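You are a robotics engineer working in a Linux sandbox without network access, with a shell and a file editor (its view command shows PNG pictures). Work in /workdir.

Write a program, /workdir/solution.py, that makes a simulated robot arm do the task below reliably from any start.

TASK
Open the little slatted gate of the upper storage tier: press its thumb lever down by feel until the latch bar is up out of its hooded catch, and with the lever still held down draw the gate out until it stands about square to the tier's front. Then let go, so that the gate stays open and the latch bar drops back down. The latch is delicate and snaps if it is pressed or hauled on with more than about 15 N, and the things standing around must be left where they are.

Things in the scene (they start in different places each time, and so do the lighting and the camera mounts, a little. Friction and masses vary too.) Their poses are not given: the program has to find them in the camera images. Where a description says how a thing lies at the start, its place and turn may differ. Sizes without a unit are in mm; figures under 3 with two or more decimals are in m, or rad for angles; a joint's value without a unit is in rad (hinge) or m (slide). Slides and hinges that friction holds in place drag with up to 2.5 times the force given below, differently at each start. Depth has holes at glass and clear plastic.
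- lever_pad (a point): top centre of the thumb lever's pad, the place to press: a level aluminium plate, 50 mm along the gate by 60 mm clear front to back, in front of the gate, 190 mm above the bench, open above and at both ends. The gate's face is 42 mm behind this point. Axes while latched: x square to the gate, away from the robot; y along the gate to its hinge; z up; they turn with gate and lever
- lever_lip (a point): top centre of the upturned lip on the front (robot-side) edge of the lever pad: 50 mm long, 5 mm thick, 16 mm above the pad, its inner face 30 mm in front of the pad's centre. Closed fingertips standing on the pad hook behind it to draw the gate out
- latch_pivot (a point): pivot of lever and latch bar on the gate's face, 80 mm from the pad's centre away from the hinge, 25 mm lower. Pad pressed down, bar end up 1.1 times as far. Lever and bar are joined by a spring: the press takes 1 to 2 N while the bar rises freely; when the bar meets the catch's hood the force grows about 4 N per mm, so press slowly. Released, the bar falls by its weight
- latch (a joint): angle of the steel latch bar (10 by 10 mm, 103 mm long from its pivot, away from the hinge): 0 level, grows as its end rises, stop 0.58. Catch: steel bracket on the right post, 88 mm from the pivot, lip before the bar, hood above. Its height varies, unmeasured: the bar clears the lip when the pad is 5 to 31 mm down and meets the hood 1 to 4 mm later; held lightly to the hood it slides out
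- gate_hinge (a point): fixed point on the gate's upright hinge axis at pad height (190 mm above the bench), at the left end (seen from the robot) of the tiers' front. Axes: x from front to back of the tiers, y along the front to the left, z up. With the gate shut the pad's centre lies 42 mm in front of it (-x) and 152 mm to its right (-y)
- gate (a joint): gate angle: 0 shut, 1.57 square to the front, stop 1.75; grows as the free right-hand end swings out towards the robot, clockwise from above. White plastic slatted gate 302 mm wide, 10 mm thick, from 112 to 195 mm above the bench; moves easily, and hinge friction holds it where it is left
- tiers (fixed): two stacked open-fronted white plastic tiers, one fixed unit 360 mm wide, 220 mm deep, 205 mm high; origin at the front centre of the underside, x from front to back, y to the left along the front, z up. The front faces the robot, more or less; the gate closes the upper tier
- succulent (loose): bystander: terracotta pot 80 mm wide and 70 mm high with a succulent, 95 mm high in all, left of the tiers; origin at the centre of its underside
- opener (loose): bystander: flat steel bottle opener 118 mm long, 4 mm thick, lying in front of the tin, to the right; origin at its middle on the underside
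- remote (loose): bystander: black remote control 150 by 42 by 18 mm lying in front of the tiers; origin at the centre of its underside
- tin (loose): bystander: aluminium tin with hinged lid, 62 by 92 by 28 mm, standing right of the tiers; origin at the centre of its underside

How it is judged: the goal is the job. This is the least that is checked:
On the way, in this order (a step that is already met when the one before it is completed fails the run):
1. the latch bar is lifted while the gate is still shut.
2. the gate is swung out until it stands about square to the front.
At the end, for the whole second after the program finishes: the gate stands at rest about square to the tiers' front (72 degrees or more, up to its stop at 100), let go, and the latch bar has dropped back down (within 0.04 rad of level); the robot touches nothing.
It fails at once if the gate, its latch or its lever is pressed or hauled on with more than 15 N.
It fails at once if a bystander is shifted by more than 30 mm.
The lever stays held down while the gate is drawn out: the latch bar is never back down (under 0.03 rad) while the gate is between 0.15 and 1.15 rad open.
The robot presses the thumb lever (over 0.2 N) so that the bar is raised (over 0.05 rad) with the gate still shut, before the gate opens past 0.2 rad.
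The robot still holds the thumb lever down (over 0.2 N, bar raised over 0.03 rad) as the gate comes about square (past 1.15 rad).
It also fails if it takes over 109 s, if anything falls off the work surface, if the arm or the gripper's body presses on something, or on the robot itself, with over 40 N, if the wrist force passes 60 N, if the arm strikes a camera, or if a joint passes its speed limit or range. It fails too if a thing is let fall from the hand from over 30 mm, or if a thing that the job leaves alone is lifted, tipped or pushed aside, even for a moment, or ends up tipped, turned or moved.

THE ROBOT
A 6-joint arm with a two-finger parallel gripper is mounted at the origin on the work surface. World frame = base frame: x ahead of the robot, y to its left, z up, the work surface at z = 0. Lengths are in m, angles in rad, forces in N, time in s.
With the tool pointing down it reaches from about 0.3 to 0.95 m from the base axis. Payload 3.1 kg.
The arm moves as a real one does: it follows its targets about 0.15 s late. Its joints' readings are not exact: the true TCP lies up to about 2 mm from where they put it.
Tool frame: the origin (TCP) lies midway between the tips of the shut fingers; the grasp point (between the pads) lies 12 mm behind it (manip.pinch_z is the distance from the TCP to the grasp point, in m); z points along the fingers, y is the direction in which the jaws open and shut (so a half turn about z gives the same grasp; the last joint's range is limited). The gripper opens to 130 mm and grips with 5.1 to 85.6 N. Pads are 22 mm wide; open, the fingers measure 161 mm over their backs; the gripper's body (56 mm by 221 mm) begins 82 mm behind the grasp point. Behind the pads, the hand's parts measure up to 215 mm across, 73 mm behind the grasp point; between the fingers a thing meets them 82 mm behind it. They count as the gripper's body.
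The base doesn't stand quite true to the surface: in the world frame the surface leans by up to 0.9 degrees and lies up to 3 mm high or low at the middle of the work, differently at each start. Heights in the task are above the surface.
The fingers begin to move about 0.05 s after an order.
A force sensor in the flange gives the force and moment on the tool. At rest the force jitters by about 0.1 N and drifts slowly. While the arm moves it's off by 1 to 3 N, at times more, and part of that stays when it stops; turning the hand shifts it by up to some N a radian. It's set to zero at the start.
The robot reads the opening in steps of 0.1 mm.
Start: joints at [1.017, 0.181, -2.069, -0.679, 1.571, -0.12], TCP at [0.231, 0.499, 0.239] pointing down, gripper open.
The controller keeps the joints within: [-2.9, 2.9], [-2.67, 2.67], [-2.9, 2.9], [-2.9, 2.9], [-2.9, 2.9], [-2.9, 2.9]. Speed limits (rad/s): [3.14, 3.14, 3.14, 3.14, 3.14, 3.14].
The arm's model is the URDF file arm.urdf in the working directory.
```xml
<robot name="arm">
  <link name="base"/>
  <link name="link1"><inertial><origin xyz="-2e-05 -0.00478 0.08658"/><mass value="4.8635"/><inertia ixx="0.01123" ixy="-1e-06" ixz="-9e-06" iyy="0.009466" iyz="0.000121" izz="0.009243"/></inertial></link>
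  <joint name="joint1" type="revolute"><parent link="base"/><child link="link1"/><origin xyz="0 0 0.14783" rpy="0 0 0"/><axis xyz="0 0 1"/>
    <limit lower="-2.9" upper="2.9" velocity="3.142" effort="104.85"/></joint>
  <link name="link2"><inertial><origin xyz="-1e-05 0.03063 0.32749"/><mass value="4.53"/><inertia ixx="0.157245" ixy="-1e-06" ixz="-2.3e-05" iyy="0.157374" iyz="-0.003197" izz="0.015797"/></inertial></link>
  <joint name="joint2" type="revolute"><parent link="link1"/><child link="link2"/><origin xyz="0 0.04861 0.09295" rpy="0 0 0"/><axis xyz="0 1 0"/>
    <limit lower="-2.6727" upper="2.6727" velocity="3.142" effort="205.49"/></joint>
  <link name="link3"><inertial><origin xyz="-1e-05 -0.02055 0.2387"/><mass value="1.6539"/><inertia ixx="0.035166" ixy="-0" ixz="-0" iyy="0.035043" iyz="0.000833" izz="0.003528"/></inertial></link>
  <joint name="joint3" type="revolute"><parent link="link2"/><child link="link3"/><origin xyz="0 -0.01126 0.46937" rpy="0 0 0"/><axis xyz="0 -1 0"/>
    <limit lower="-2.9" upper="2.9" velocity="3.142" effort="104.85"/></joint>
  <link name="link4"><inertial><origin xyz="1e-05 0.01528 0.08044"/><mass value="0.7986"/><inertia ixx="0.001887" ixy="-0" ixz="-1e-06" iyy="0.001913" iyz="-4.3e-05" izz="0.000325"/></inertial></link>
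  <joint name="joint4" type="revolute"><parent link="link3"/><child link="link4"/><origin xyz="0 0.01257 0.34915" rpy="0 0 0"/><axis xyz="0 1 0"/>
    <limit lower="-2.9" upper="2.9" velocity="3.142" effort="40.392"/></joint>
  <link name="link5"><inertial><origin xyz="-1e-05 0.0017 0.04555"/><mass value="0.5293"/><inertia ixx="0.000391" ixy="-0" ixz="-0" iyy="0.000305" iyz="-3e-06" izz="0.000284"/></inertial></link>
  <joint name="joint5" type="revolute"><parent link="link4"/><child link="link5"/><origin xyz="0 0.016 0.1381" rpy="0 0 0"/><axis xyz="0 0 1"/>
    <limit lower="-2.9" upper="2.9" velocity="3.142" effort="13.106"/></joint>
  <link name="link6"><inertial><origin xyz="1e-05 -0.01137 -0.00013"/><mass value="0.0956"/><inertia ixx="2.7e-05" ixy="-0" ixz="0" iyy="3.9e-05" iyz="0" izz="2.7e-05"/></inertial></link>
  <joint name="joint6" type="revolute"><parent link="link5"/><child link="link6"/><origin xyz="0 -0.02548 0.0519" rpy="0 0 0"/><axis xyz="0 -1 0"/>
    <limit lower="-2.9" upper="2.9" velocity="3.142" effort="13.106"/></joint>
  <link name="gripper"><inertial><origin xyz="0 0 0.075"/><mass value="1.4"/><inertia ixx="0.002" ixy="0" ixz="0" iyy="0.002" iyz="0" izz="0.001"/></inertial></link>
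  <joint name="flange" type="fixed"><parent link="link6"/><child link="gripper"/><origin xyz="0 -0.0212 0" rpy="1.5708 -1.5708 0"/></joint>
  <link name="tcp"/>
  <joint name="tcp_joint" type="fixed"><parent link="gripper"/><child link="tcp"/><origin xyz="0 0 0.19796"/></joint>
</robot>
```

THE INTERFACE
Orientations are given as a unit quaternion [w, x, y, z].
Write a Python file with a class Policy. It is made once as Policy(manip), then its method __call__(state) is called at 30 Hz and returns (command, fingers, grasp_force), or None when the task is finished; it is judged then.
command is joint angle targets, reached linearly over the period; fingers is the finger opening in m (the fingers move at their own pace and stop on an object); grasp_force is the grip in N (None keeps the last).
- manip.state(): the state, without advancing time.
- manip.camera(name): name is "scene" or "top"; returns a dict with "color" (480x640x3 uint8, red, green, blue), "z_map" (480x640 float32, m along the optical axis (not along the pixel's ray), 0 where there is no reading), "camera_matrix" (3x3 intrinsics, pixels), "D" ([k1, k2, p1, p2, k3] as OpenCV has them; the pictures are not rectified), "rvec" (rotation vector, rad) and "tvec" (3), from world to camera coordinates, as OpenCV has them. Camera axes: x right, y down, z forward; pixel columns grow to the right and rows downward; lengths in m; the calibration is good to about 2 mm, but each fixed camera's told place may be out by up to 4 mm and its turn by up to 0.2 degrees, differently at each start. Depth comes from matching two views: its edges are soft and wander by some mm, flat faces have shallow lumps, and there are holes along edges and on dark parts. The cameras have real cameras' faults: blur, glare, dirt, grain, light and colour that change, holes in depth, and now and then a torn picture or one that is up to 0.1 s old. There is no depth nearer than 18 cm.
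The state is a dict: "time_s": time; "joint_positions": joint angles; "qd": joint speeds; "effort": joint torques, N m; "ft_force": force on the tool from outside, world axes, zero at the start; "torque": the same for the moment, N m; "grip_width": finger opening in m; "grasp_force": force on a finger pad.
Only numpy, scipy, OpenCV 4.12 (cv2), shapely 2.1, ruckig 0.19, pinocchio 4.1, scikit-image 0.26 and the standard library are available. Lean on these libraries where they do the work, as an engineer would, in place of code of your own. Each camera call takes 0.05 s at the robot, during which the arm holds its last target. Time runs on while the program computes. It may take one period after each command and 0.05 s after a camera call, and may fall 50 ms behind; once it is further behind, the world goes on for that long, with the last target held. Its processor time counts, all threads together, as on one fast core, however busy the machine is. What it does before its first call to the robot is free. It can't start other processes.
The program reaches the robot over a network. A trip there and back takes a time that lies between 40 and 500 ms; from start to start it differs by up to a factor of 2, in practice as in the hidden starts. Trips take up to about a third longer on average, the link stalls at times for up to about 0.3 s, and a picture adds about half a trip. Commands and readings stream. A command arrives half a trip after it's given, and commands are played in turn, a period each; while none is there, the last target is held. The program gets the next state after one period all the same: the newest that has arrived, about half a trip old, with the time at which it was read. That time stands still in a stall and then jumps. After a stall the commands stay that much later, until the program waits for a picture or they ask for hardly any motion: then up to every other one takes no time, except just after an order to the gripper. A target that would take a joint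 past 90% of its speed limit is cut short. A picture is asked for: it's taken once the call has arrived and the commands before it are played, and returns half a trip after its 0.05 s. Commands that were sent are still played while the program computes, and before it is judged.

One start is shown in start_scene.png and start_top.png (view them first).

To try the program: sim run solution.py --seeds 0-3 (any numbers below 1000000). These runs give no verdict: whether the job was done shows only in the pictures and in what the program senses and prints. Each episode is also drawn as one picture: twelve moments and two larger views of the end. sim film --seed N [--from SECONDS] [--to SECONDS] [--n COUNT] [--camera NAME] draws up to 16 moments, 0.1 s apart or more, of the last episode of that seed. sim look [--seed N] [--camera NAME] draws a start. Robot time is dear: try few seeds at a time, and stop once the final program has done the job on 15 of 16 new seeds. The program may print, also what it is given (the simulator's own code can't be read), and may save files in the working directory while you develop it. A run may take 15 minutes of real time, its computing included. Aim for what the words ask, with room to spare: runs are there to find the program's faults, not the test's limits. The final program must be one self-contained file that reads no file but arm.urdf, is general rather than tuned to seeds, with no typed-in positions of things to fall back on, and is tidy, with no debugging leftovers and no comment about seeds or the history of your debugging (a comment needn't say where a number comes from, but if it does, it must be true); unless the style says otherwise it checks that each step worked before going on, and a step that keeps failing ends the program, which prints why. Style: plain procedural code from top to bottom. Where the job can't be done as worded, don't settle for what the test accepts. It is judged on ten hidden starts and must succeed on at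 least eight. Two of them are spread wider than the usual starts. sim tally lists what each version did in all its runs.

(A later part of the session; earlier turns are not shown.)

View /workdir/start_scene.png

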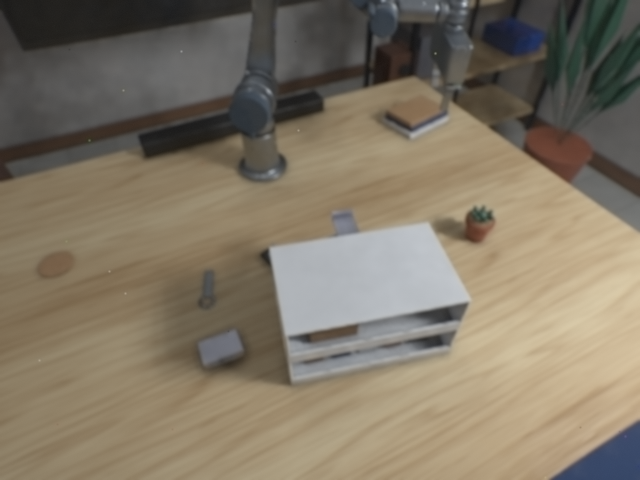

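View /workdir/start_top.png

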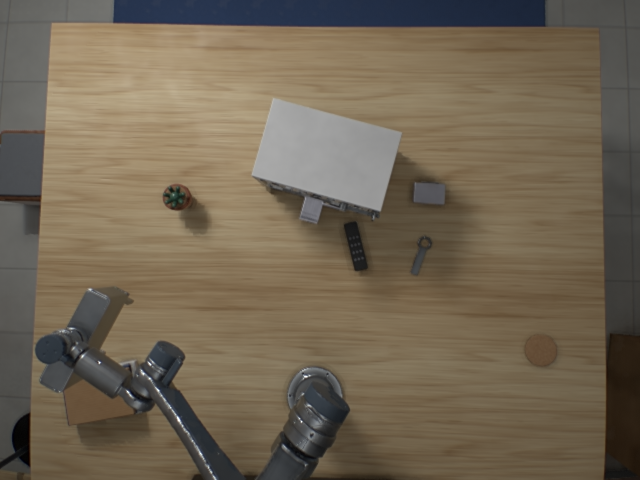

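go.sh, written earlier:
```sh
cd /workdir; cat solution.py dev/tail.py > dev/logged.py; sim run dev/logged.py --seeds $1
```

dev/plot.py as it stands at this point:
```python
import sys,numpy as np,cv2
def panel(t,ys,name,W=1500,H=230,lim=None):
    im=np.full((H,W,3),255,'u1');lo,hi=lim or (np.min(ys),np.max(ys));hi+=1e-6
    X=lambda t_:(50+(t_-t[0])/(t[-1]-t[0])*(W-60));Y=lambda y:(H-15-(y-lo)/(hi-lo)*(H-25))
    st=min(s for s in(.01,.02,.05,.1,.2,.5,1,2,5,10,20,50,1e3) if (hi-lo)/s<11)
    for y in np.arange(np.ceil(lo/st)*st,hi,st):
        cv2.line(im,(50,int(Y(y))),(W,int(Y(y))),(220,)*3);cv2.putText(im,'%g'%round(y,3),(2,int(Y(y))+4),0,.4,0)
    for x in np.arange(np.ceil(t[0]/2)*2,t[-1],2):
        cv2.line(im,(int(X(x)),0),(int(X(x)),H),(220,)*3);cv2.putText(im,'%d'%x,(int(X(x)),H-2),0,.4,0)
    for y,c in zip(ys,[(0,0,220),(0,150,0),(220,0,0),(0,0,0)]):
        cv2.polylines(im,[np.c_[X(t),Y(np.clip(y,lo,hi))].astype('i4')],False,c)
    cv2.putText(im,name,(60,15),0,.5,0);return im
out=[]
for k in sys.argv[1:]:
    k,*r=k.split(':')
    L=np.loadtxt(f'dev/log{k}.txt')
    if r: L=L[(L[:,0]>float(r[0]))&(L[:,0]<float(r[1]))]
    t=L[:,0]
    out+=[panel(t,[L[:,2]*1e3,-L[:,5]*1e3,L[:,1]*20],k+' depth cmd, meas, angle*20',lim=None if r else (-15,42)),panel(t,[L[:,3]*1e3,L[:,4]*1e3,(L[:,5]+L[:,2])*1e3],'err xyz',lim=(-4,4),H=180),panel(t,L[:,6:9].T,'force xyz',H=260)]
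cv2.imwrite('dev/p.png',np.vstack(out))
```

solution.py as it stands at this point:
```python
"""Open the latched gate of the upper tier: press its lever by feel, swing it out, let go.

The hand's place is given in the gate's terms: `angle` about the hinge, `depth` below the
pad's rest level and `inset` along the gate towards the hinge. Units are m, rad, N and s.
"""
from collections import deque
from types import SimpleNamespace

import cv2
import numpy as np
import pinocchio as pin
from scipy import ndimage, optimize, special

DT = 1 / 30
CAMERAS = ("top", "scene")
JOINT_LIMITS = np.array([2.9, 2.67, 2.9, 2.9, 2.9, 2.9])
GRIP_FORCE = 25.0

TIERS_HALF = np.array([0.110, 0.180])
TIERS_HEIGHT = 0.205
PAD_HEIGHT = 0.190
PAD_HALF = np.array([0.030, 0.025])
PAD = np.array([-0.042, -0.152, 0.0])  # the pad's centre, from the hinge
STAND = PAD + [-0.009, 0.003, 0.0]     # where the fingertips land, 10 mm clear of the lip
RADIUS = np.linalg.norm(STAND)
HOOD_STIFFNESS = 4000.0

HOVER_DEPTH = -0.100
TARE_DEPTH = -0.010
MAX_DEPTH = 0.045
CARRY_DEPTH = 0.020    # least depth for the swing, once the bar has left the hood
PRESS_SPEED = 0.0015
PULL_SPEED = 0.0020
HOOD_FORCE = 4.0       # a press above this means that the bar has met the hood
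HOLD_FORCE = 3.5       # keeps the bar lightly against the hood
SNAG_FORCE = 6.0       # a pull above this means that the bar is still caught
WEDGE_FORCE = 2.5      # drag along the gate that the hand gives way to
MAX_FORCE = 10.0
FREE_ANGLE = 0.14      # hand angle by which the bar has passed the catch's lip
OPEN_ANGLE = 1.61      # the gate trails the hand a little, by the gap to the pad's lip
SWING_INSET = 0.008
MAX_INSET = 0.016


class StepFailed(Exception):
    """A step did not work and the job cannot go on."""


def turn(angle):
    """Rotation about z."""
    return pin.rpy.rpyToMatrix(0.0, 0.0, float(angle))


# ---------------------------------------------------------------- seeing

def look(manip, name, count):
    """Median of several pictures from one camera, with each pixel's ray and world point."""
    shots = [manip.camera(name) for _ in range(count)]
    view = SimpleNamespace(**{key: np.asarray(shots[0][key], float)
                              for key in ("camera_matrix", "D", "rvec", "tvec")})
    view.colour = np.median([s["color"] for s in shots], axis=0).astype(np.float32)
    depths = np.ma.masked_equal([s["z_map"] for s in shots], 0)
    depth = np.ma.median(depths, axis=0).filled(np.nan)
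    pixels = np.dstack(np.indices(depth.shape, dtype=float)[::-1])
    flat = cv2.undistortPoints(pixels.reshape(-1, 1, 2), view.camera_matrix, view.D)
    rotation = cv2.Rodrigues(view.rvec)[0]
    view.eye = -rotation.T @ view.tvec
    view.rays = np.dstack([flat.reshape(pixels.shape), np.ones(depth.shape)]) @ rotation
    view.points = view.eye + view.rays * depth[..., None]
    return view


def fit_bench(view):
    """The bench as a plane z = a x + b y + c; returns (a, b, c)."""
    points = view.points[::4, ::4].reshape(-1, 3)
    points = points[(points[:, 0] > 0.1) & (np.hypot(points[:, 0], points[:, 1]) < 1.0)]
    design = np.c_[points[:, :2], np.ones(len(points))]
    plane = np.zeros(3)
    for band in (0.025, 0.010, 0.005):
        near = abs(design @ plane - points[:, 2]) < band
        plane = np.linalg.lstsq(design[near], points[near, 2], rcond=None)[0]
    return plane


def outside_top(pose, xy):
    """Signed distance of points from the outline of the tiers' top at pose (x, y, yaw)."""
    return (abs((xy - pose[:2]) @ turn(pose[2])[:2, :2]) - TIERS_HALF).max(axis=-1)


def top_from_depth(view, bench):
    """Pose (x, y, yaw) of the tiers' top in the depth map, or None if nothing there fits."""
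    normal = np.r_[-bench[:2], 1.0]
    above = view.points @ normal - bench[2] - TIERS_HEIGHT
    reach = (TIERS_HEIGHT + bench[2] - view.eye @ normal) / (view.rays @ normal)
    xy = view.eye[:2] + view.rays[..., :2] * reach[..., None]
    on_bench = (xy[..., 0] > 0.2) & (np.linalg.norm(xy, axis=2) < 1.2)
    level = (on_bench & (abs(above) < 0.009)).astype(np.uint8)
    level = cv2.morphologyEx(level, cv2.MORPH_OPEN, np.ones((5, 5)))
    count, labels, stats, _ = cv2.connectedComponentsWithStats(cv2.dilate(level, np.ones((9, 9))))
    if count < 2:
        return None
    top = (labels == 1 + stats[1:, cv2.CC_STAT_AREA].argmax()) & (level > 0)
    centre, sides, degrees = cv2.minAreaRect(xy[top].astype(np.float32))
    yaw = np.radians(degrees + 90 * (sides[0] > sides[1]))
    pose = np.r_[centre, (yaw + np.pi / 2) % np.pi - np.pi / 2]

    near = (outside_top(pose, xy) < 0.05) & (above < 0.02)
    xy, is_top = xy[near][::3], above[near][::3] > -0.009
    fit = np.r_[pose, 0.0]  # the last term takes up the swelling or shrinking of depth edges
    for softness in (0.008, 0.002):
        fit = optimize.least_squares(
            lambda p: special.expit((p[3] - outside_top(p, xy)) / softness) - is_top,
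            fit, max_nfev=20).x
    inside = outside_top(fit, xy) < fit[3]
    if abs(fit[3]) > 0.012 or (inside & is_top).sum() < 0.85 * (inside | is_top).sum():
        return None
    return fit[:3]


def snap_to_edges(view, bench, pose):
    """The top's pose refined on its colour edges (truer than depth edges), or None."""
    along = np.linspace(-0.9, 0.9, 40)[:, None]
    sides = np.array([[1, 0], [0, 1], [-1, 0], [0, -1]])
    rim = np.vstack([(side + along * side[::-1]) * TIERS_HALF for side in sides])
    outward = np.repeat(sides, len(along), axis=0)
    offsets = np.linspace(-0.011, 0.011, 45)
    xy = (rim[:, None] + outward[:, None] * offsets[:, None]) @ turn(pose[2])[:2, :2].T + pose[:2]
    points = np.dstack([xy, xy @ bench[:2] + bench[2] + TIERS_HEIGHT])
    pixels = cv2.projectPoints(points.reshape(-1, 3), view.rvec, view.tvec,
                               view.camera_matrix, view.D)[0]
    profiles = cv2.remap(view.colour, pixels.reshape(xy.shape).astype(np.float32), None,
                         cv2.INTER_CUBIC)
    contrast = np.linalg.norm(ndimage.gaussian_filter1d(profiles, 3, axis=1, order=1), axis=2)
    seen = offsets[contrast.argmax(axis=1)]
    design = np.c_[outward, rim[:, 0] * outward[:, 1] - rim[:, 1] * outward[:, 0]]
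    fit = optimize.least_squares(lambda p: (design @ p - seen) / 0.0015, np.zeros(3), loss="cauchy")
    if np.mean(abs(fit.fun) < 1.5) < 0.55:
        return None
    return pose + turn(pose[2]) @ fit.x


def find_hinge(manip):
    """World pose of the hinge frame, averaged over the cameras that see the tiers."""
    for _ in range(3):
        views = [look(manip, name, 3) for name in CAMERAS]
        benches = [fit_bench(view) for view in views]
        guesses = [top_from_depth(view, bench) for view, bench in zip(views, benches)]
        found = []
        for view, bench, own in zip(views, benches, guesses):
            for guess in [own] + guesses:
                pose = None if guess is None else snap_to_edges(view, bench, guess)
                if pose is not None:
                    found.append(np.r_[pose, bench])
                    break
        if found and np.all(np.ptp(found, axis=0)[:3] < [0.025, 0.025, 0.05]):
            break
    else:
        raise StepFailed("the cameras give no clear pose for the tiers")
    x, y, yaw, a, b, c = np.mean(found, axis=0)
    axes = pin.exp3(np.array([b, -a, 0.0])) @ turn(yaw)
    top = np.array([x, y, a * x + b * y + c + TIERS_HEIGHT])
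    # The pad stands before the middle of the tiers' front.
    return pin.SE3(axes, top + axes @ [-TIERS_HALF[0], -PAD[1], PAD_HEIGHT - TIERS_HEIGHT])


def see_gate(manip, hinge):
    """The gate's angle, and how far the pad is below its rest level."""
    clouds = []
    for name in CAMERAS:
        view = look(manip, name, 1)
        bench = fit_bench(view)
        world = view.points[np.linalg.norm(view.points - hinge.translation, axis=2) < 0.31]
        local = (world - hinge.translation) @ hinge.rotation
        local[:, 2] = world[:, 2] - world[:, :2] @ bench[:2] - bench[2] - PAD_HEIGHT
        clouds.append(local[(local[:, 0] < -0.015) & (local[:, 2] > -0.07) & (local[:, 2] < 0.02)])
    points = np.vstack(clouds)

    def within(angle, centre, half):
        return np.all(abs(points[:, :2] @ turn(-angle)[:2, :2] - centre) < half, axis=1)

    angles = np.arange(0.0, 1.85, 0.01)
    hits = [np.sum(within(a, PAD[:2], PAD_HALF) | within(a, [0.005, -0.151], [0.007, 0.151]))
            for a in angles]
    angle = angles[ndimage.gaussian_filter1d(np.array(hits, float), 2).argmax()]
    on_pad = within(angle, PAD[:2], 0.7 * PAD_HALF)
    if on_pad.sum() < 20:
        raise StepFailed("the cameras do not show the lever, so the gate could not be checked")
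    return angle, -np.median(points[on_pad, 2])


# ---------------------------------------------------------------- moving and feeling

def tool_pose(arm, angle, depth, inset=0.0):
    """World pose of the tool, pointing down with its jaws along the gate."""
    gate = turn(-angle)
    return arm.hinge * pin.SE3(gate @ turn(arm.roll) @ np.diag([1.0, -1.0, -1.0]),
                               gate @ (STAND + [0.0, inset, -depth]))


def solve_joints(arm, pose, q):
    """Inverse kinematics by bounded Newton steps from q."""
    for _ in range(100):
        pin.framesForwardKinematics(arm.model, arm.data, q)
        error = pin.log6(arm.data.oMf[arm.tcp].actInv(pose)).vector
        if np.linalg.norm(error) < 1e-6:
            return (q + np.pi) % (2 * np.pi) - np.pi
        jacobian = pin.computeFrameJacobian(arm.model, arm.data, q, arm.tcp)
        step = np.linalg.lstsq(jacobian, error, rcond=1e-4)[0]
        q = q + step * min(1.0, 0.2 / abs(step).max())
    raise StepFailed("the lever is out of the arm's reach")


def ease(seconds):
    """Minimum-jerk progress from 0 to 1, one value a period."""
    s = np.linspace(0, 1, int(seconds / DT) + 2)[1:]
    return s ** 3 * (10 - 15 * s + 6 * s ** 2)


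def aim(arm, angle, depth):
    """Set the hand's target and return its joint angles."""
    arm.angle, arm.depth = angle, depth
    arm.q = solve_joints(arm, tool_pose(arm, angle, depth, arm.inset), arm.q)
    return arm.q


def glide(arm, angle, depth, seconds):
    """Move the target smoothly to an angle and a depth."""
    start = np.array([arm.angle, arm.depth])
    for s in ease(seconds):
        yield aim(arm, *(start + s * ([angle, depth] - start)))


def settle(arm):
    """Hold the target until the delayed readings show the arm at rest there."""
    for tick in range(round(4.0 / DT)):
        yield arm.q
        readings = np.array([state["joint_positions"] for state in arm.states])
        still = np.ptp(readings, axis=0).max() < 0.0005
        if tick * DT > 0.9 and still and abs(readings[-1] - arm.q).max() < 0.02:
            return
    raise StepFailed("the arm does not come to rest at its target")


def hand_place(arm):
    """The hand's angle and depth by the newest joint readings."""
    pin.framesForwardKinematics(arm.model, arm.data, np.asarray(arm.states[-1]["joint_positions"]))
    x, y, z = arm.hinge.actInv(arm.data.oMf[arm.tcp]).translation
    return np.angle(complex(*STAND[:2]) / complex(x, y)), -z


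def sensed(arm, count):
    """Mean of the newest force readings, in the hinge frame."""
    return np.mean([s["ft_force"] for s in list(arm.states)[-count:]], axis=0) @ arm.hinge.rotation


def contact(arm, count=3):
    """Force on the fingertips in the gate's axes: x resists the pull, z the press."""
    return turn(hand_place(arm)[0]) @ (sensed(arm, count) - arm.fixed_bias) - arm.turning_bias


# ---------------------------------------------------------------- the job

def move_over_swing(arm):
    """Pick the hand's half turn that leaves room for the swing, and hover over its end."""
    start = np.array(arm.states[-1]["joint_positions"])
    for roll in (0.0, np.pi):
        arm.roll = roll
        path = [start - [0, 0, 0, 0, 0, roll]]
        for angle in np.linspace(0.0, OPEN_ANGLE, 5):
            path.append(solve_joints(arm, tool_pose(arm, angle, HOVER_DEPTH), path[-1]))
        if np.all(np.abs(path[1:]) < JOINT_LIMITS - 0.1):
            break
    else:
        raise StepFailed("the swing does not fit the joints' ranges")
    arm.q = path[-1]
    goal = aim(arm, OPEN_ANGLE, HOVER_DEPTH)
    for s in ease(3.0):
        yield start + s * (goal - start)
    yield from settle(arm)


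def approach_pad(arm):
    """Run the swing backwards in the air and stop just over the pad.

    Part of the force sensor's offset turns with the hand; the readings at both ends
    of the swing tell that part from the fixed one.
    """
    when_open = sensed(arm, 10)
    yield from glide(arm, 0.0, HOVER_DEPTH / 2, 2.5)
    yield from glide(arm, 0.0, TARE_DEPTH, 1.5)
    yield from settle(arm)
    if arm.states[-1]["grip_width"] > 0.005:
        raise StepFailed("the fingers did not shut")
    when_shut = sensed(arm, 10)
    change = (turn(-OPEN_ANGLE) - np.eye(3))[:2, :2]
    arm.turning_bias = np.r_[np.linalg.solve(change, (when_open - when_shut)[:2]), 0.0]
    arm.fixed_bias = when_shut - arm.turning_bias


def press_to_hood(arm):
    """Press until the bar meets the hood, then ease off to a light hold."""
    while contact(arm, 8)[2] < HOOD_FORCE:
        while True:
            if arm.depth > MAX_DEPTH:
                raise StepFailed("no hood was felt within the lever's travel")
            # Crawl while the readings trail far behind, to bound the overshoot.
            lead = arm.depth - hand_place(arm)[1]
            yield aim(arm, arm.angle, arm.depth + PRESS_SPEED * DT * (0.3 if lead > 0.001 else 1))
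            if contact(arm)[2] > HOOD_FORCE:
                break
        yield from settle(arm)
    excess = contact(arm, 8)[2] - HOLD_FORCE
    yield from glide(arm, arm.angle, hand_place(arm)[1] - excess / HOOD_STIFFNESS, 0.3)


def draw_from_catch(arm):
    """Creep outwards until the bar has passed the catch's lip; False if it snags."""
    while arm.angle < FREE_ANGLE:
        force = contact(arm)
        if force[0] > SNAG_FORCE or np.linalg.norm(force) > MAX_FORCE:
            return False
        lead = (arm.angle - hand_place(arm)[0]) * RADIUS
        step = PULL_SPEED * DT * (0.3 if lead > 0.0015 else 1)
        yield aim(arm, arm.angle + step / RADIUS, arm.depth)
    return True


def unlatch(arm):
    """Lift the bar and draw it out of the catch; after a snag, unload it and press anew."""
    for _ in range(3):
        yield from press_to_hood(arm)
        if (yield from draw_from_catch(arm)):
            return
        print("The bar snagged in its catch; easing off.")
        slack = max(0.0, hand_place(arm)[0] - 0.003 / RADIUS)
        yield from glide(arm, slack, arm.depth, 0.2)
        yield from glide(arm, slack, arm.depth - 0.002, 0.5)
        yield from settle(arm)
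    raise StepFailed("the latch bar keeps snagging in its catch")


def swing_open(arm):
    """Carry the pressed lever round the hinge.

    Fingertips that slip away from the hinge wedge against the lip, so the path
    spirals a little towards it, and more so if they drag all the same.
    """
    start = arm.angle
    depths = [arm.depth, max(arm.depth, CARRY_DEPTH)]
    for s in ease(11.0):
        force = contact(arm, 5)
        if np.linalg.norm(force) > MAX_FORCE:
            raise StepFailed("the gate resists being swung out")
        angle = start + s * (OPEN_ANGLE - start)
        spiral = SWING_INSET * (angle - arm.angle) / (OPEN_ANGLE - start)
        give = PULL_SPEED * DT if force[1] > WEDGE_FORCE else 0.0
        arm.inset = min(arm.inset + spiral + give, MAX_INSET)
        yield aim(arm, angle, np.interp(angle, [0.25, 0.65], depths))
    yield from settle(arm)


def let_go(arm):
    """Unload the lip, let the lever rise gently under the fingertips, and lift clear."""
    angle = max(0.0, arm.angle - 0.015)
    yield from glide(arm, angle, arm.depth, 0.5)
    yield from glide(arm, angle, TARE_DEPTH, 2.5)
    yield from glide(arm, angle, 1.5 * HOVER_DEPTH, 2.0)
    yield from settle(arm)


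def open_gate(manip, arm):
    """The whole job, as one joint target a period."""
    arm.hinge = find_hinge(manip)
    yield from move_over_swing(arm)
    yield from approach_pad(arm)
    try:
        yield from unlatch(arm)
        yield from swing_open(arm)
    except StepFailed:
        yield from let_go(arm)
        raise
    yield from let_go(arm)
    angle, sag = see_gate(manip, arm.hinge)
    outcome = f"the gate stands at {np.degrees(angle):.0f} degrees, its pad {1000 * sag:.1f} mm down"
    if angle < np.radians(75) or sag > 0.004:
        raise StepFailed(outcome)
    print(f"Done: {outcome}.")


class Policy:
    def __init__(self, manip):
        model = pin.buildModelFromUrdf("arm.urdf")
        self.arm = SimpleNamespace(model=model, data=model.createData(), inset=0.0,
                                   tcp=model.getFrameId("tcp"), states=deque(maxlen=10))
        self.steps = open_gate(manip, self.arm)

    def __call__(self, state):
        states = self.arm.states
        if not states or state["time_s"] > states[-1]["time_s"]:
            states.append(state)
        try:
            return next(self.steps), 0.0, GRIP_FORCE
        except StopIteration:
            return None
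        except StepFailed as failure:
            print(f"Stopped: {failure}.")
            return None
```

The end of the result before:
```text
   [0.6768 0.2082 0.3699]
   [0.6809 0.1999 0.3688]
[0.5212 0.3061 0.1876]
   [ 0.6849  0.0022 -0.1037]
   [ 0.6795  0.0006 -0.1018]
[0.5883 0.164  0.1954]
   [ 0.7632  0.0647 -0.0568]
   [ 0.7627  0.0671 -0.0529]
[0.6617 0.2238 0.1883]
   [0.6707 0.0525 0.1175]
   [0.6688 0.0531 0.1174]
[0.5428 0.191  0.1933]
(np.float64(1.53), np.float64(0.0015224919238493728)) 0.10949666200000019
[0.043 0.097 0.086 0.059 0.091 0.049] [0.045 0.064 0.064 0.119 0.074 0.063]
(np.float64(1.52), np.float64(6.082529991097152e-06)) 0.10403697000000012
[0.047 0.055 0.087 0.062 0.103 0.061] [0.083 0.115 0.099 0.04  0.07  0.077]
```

```bash
cd /workdir; sed -i 's/while contact(arm, 8)\[2\] < HOOD_FORCE:/while contact(arm, 8)[2] < HOLD_FORCE:/' solution.py; sh dev/go.sh 2-5
python - <<'E'
s=open('/workdir/dev/plot.py').read()
s=s.replace(",panel(t,[L[:,3]*1e3,L[:,4]*1e3,(L[:,5]+L[:,2])*1e3],'err xyz',lim=(-4,4),H=180)","").replace("L[:,1]*20]","L[:,1]*20,L[:,-1]*1e3]").replace("H=230","H=170")
open('/workdir/dev/plot.py','w').write(s)
E
python dev/plot.py 2 3 4 5
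```

View /workdir/dev/p.png

```text
seed 2: ran (64.3 s, 0.38 s of it while the program computed)
  peaks (forces smoothed over 0.04 s; joint_speed as a share of its limit): {'wrist_N': 7.9, 'joint_speed': 0.51}
  printed:
    log 4
    snap [0.6708 0.0526 0.1184]
    snap [0.6687 0.053  0.1173]
    Done: the gate stands at 89 degrees, its pad -0.7 mm down.
seed 3: ran (73.33 s, 0.38 s of it while the program computed)
  peaks (forces smoothed over 0.04 s; joint_speed as a share of its limit): {'wrist_N': 7.38, 'joint_speed': 0.49}
  printed:
    log 2
    snap [ 0.7632  0.0647 -0.0568]
    snap [ 0.7628  0.067  -0.054 ]
    Done: the gate stands at 88 degrees, its pad 1.3 mm down.
seed 4: ran (72.44 s, 0.38 s of it while the program computed)
  peaks (forces smoothed over 0.04 s; joint_speed as a share of its limit): {'wrist_N': 6.63, 'joint_speed': 0.49}
  printed:
    log 3
    snap [ 0.756  -0.085  -0.2441]
    snap [ 0.7582 -0.0832 -0.2388]
    Done: the gate stands at 88 degrees, its pad -0.3 mm down.
seed 5: ran (65.98 s, 0.37 s of it while the program computed)
  peaks (forces smoothed over 0.04 s; joint_speed as a share of its limit): {'wrist_N': 7.96, 'joint_speed': 0.49}
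  printed:
    log 5
    snap [ 0.7191 -0.0056  0.0925]
    snap [ 0.7208 -0.0067  0.0947]
    Done: the gate stands at 88 degrees, its pad 1.5 mm down.
seed 2 drawn, picture: /workdir/pics/film_10_2.png
seed 3 drawn, picture: /workdir/pics/film_10_3.png
seed 4 drawn, picture: /workdir/pics/film_10_4.png
seed 5 drawn, picture: /workdir/pics/film_10_5.png
4 run
```

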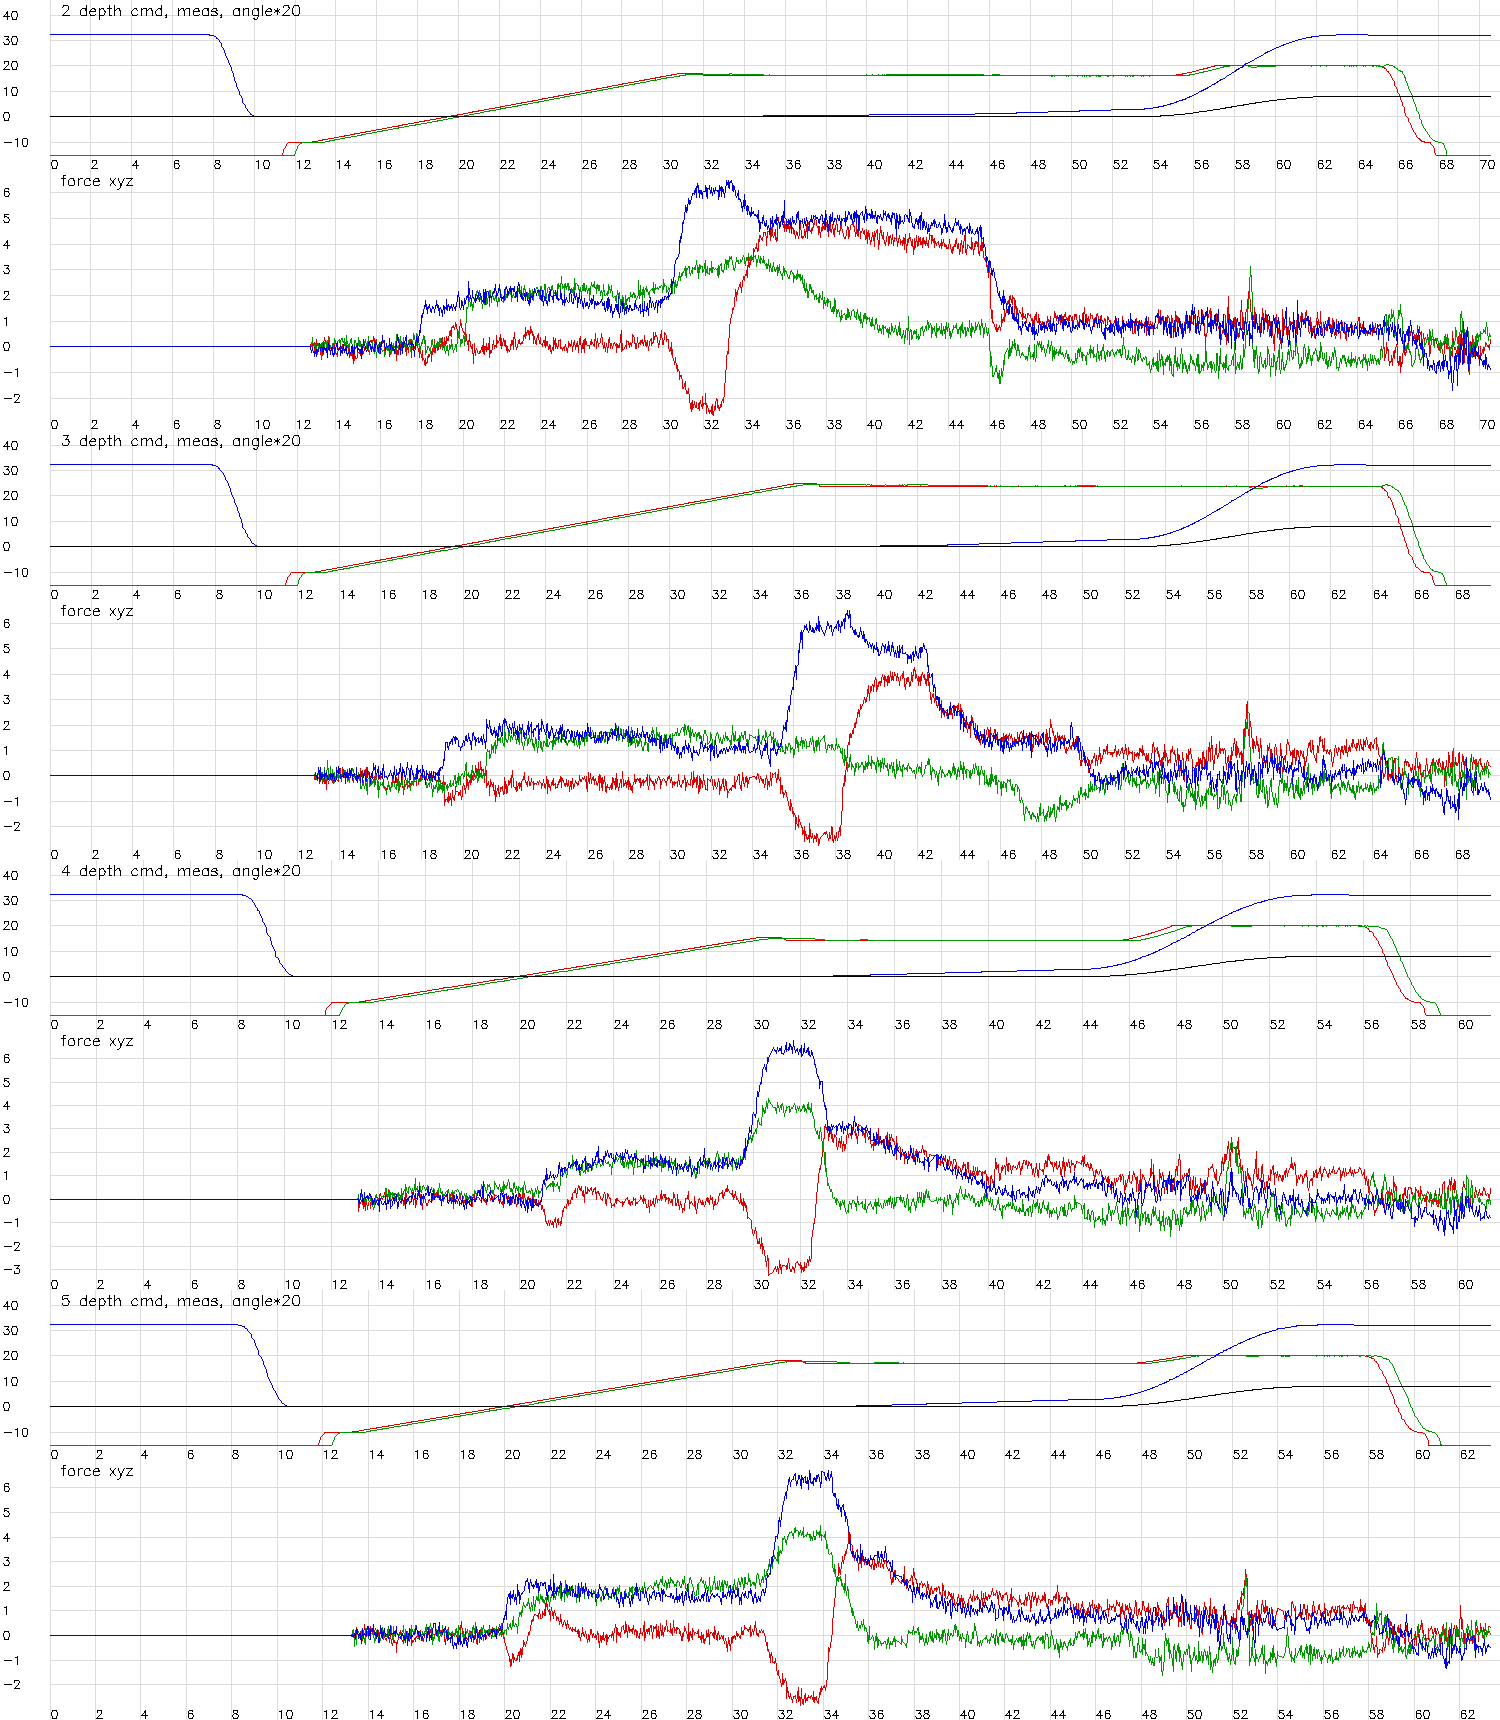

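```bash
cd /workdir; python - <<'E'
import numpy as np
np.set_printoptions(precision=2,suppress=True,linewidth=170)
for k,a,b in((2,30,50),(3,36,46)):
    L=np.loadtxt(f'dev/log{k}.txt');L=L[(L[:,0]>a)&(L[:,0]<b)][::22]
    print(np.c_[L[:,0],L[:,1]*157,L[:,2:6]*1e3,L[:,6:9],(L[:,12:18]-L[:,18:24])*1e3])
E
cat solution.py dev/tail.py > dev/snag.py; cat >> dev/snag.py <<'E'
_pr=press_to_hood; _n=[0]
def press_to_hood(arm):
    yield from _pr(arm); _n[0]+=1
    if _n[0]==1: yield from glide(arm,arm.angle,arm.depth-0.006,1)
E
sim run dev/snag.py --seeds 2; python dev/plot.py 6 6:30:60
```

View /workdir/dev/p.png

```text
[[ 30.01   0.    15.81  -0.     0.01 -15.     0.32   2.12   1.71  -0.01  -1.47   0.9    2.37   0.04   0.07]
 [ 30.73   0.    16.91   0.07   0.01 -15.9   -0.95   2.47   3.43  -0.02  -1.72   1.02   2.4    0.05   0.04]
 [ 31.44   0.    17.11   0.21   0.08 -16.67  -2.08   2.87   5.94   0.04  -0.5    0.31  -0.1    0.16   5.36]
 [ 32.18   0.07  16.07   0.28   0.07 -16.71  -2.32   3.14   5.78   0.01   1.56  -0.77  -3.26   0.16   5.37]
 [ 32.89   1.39  16.07   1.52  -0.39 -16.73  -2.2    2.96   5.87  -0.93   3.34   2.45  -1.77   0.2   -2.89]
 [ 33.65   1.83  16.07   1.7   -0.53 -16.71   2.18   3.31   5.9   -1.18   3.54   2.6   -2.14   0.17  -3.82]
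 [ 34.41   2.27  16.07   2.04  -0.67 -16.53   3.45   3.42   5.24  -1.5    3.64   2.95  -2.69   0.21  -3.75]
 [ 35.13   2.7   16.07   2.24  -0.88 -16.43   4.5    3.05   4.59  -1.83   3.7    3.17  -2.88   0.08  -3.76]
 [ 35.87   3.14  16.07   2.33  -1.13 -16.4    4.93   2.8    5.11  -2.16   3.7    3.25  -2.88  -0.17  -3.78]
 [ 36.58   3.58  16.07   2.41  -1.36 -16.35   4.41   2.65   5.23  -2.49   3.65   3.25  -2.96  -0.35  -3.94]
 [ 37.33   4.02  16.07   2.42  -1.55 -16.39   4.54   2.17   4.84  -2.6    3.7    3.22  -2.96  -0.89  -3.89]
 [ 38.08   4.46  16.07   2.44  -1.71 -16.41   4.64   1.88   4.85  -2.76   3.72   3.2   -2.99  -1.2   -3.82]
 [ 38.76   4.9   16.07   2.47  -1.83 -16.4    4.62   1.06   5.01  -2.89   3.72   3.19  -3.01  -1.43  -4.01]
 [ 39.54   5.34  16.07   2.44  -1.94 -16.42   4.39   1.47   5.04  -2.98   3.66   3.13  -2.87  -1.67  -3.78]
 [ 40.26   5.78  16.07   2.47  -2.03 -16.43   4.45   1.14   4.99  -3.08   3.69   3.15  -2.86  -1.83  -3.85]
 [ 41.     6.21  16.07   2.47  -2.1  -16.45   4.45   0.69   5.16  -3.13   3.71   3.1   -2.9   -2.02  -3.83]
 [ 41.73   6.65  16.07   2.41  -2.14 -16.48   4.16   0.45   4.93  -3.18   3.66   3.04  -2.71  -2.08  -3.8 ]
 [ 42.48   7.09  16.07   2.43  -2.24 -16.5    3.92   0.42   4.88  -3.35   3.68   2.99  -2.8   -2.09  -3.77]
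 [ 43.21   7.53  16.07   2.46  -2.3  -16.52   4.17   0.59   4.81  -3.46   3.72   2.99  -2.82  -2.1   -3.75]
 [ 43.92   7.97  16.07   2.49  -2.37 -16.5    3.96   0.72   4.5   -3.61   3.69   3.05  -2.67  -2.1   -3.9 ]
 [ 44.67   8.41  16.07   2.5   -2.44 -16.53   3.83   0.94   4.52  -3.76   3.73   2.96  -2.82  -2.03  -3.81]
 [ 45.41   8.85  16.07   2.49  -2.49 -16.52   3.92   0.82   4.63  -3.84   3.67   2.98  -2.61  -2.06  -3.76]
 [ 46.12   9.47  16.07   0.57  -1.71 -16.44   1.4   -1.11   2.97  -1.45   1.05   0.73   0.25  -3.7   -3.89]
 [ 46.87  10.93  16.07   0.77  -0.26 -16.33   1.76  -0.08   1.39  -0.7    1.56   2.65   2.27   0.2   -8.17]
 [ 47.61  12.39  16.07   0.89  -0.34 -16.25   1.06  -0.24   1.    -0.92   1.52   2.45   1.53   0.27  -8.03]
 [ 48.33  13.86  16.07   1.09  -0.34 -16.09   1.08  -0.12   0.6   -0.98   1.51   2.7    1.27   0.25  -8.54]
 [ 49.08  15.32  16.07   1.1   -0.37 -16.05   0.8   -0.1    0.92  -0.94   1.44   2.64   1.18  -0.03  -8.4 ]
 [ 49.77  16.78  16.07   1.19  -0.39 -16.05   1.06  -0.14   0.97  -1.06   1.53   2.81   1.23   0.04  -8.91]]
[[ 36.01   0.    24.8    0.1    0.03 -23.75  -1.41   0.71   3.81   0.07  -1.68   1.15   2.38  -0.05  -0.06]
 [ 36.78   0.    24.84   0.21   0.03 -24.47  -1.86   1.24   6.07   0.07  -0.36   0.25  -0.26  -0.09   5.76]
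 [ 37.52   0.27  23.87   0.49  -0.04 -24.42  -2.32   1.12   5.69  -0.08   1.67  -0.26  -2.95  -0.11   3.98]
 [ 38.24   1.45  23.87   1.61  -0.44 -24.42  -2.34   1.04   5.85  -0.88   3.33   2.63  -1.72  -0.14  -2.21]
 [ 38.97   1.89  23.87   1.76  -0.55 -24.45   2.11   0.49   5.56  -0.82   3.59   2.68  -2.29  -0.77  -3.59]
 [ 39.71   2.33  23.87   2.03  -0.63 -24.31   3.53   0.5    5.18  -0.95   3.71   2.95  -2.78  -0.89  -3.63]
 [ 40.44   2.76  23.87   2.06  -0.68 -24.31   3.92   0.41   5.15  -1.06   3.75   3.05  -2.67  -0.87  -3.59]
 [ 41.18   3.2   23.87   2.07  -0.68 -24.29   3.91   0.27   4.99  -1.05   3.71   3.03  -2.71  -0.91  -3.53]
 [ 41.91   3.64  23.87   2.06  -0.7  -24.32   3.82  -0.1    5.09  -1.1    3.74   2.95  -2.78  -0.91  -3.61]
 [ 42.66   4.13  23.87   1.2   -0.49 -24.09   2.86  -0.13   3.91  -0.64   2.07   1.31  -2.43  -0.89  -3.03]
 [ 43.39   5.59  23.87   0.92  -0.51 -24.01   2.5    0.07   2.56  -0.96   1.55   2.45   1.36  -0.1   -7.69]
 [ 44.11   7.05  23.87   0.82  -0.52 -24.13   2.55   0.28   2.27  -1.03   1.62   2.78   2.49   0.02  -8.29]
 [ 44.84   8.51  23.87   1.03  -0.6  -23.99   1.44   0.29   1.78  -1.24   1.63   2.62   1.39   0.05  -8.28]
 [ 45.56   9.98  23.87   1.17  -0.66 -23.9    1.64  -0.23   1.04  -1.09   1.66   2.81   1.23  -0.69  -8.57]]
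seed 2: ran (78.83 s, 0.39 s of it while the program computed)
  peaks (forces smoothed over 0.04 s; joint_speed as a share of its limit): {'wrist_N': 8.32, 'joint_speed': 0.51}
  printed:
    log 6
    snap [0.6708 0.0526 0.1184]
    snap [0.6687 0.053  0.1173]
    The bar snagged in its catch; easing off.
    Done: the gate stands at 89 degrees, its pad -1.1 mm down.
seed 2 drawn, picture: /workdir/pics/film_11_2.png
1 run
```

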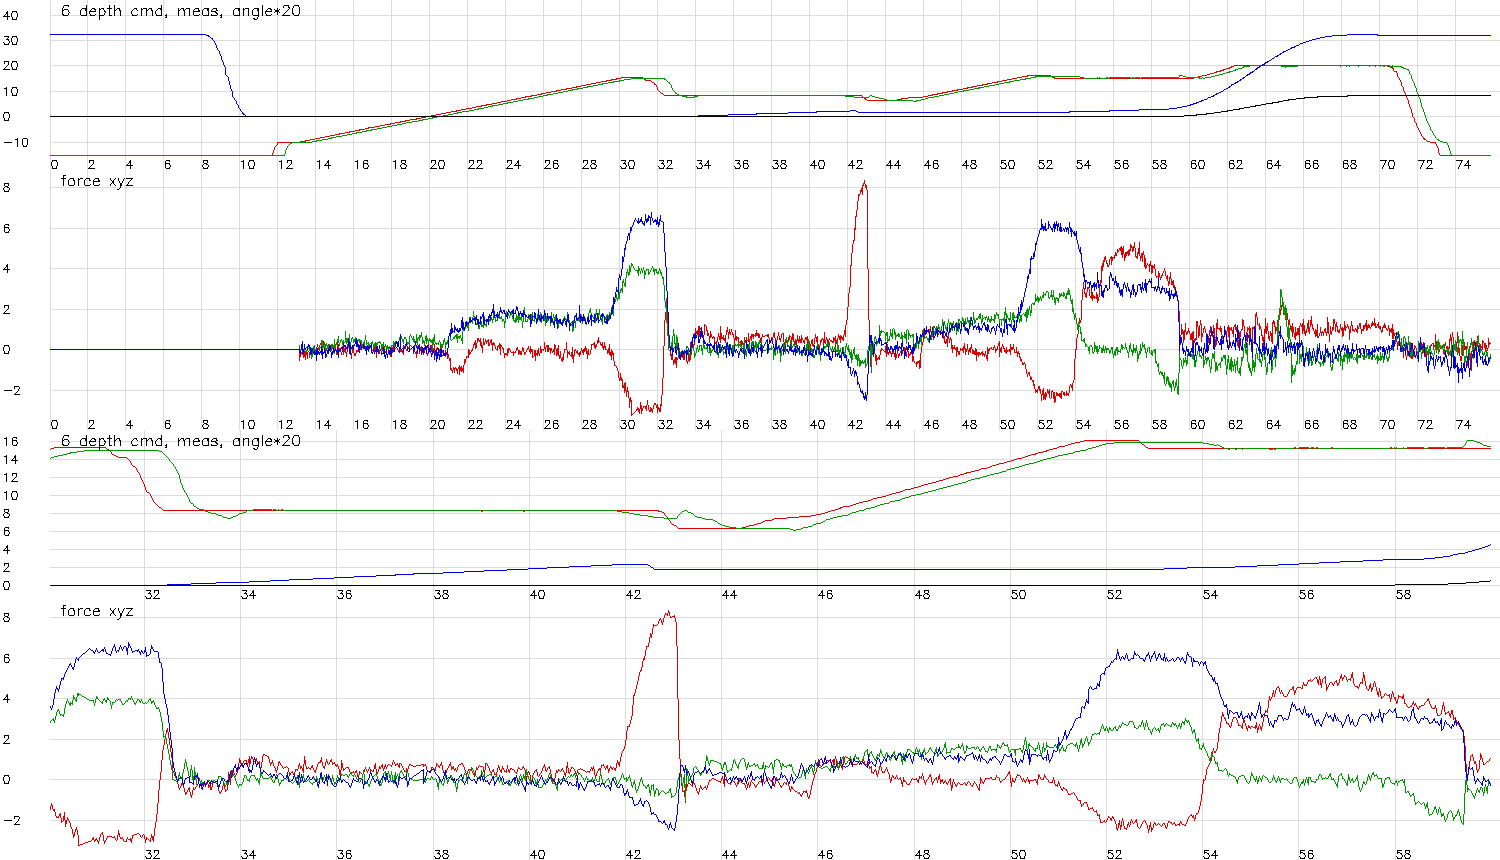

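```bash
cd /workdir; python - <<'E'
s=open('solution.py').read()
a=s.index('def draw_from_catch');b=s.index('def unlatch')
s=s[:a]+'''def draw_from_catch(arm):
    """Creep outwards until the bar has passed the catch's lip; False if it snags.

    Sliding to the pad's lip takes the fingertips down the tilted pad, so the depth
    follows the force to keep the bar against the hood.
    """
    start_angle, start_depth = arm.angle, arm.depth
    while arm.angle < FREE_ANGLE:
        force = contact(arm)
        if force[0] > SNAG_FORCE or np.linalg.norm(force) > MAX_FORCE:
            return False
        # Crawl if the hand is held back, but only once the joints have broken loose.
        under_way = (arm.angle - start_angle) * RADIUS > 0.004
        lead = (arm.angle - hand_place(arm)[0]) * RADIUS
        step = PULL_SPEED * DT * (0.3 if under_way and lead > 0.0017 else 1)
        sink = HOLD_GAIN * DT * (HOLD_FORCE - force[2]) / HOOD_STIFFNESS
        depth = np.clip(arm.depth + sink, start_depth, start_depth + MAX_SINK)
        yield aim(arm, arm.angle + step / RADIUS, depth)
    return True


'''+s[b:]
for x,y in [("[-0.009, 0.003, 0.0]     # where the fingertips land, 10 mm clear of the lip","[-0.009, 0.0, 0.0]       # where the fingertips land, 10 mm clear of the lip"),
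("HOLD_FORCE = 3.5       # keeps the bar lightly against the hood\n","HOLD_FORCE = 2.8       # keeps the bar lightly against the hood\nHOLD_GAIN = 1.0        # per second; low, as the readings come late\nMAX_SINK = 0.0035\n"),
("SNAG_FORCE = 6.0","SNAG_FORCE = 7.0"),("MAX_FORCE = 10.0","MAX_FORCE = 11.0"),("FREE_ANGLE = 0.14","FREE_ANGLE = 0.18"),("[0.25, 0.65]","[0.3, 0.7]"),
("contact(arm, 8)[2] < HOLD_FORCE:","contact(arm, 8)[2] < 0.9 * HOOD_FORCE:")]:
    assert x in s,x; s=s.replace(x,y)
open('solution.py','w').write(s)
E
sh dev/go.sh 6-9; python dev/plot.py 7 8 9 10
```

View /workdir/dev/p.png

```text
seed 6: ran (72.88 s, 0.38 s of it while the program computed)
  peaks (forces smoothed over 0.04 s; joint_speed as a share of its limit): {'wrist_N': 7.34, 'joint_speed': 0.49}
  printed:
    log 7
    snap [ 0.7483 -0.0119 -0.1629]
    snap [ 0.7513 -0.0101 -0.1622]
    Done: the gate stands at 88 degrees, its pad -0.5 mm down.
seed 7: ran (62.16 s, 0.32 s of it while the program computed)
  peaks (forces smoothed over 0.04 s; joint_speed as a share of its limit): {'wrist_N': 7.59, 'joint_speed': 0.52}
  printed:
    log 8
    snap [ 0.6491 -0.0321 -0.061 ]
    snap [ 0.6526 -0.0314 -0.062 ]
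    Done: the gate stands at 88 degrees, its pad 0.5 mm down.
seed 8: ran (65.36 s, 0.43 s of it while the program computed)
  peaks (forces smoothed over 0.04 s; joint_speed as a share of its limit): {'wrist_N': 7.35, 'joint_speed': 0.48}
  printed:
    log 9
    snap [0.775  0.0707 0.1808]
    snap [0.7799 0.0705 0.1825]
    Done: the gate stands at 88 degrees, its pad 0.7 mm down.
seed 9: ran (73.85 s, 0.46 s of it while the program computed)
  peaks (forces smoothed over 0.04 s; joint_speed as a share of its limit): {'wrist_N': 6.91, 'joint_speed': 0.48}
  printed:
    log 10
    snap [ 0.721  -0.1328 -0.3425]
    snap [ 0.7166 -0.1334 -0.3387]
    Done: the gate stands at 89 degrees, its pad 0.7 mm down.
seed 6 drawn, picture: /workdir/pics/film_15_6.png
seed 7 drawn, picture: /workdir/pics/film_15_7.png
seed 8 drawn, picture: /workdir/pics/film_15_8.png
seed 9 drawn, picture: /workdir/pics/film_15_9.png
4 run
```

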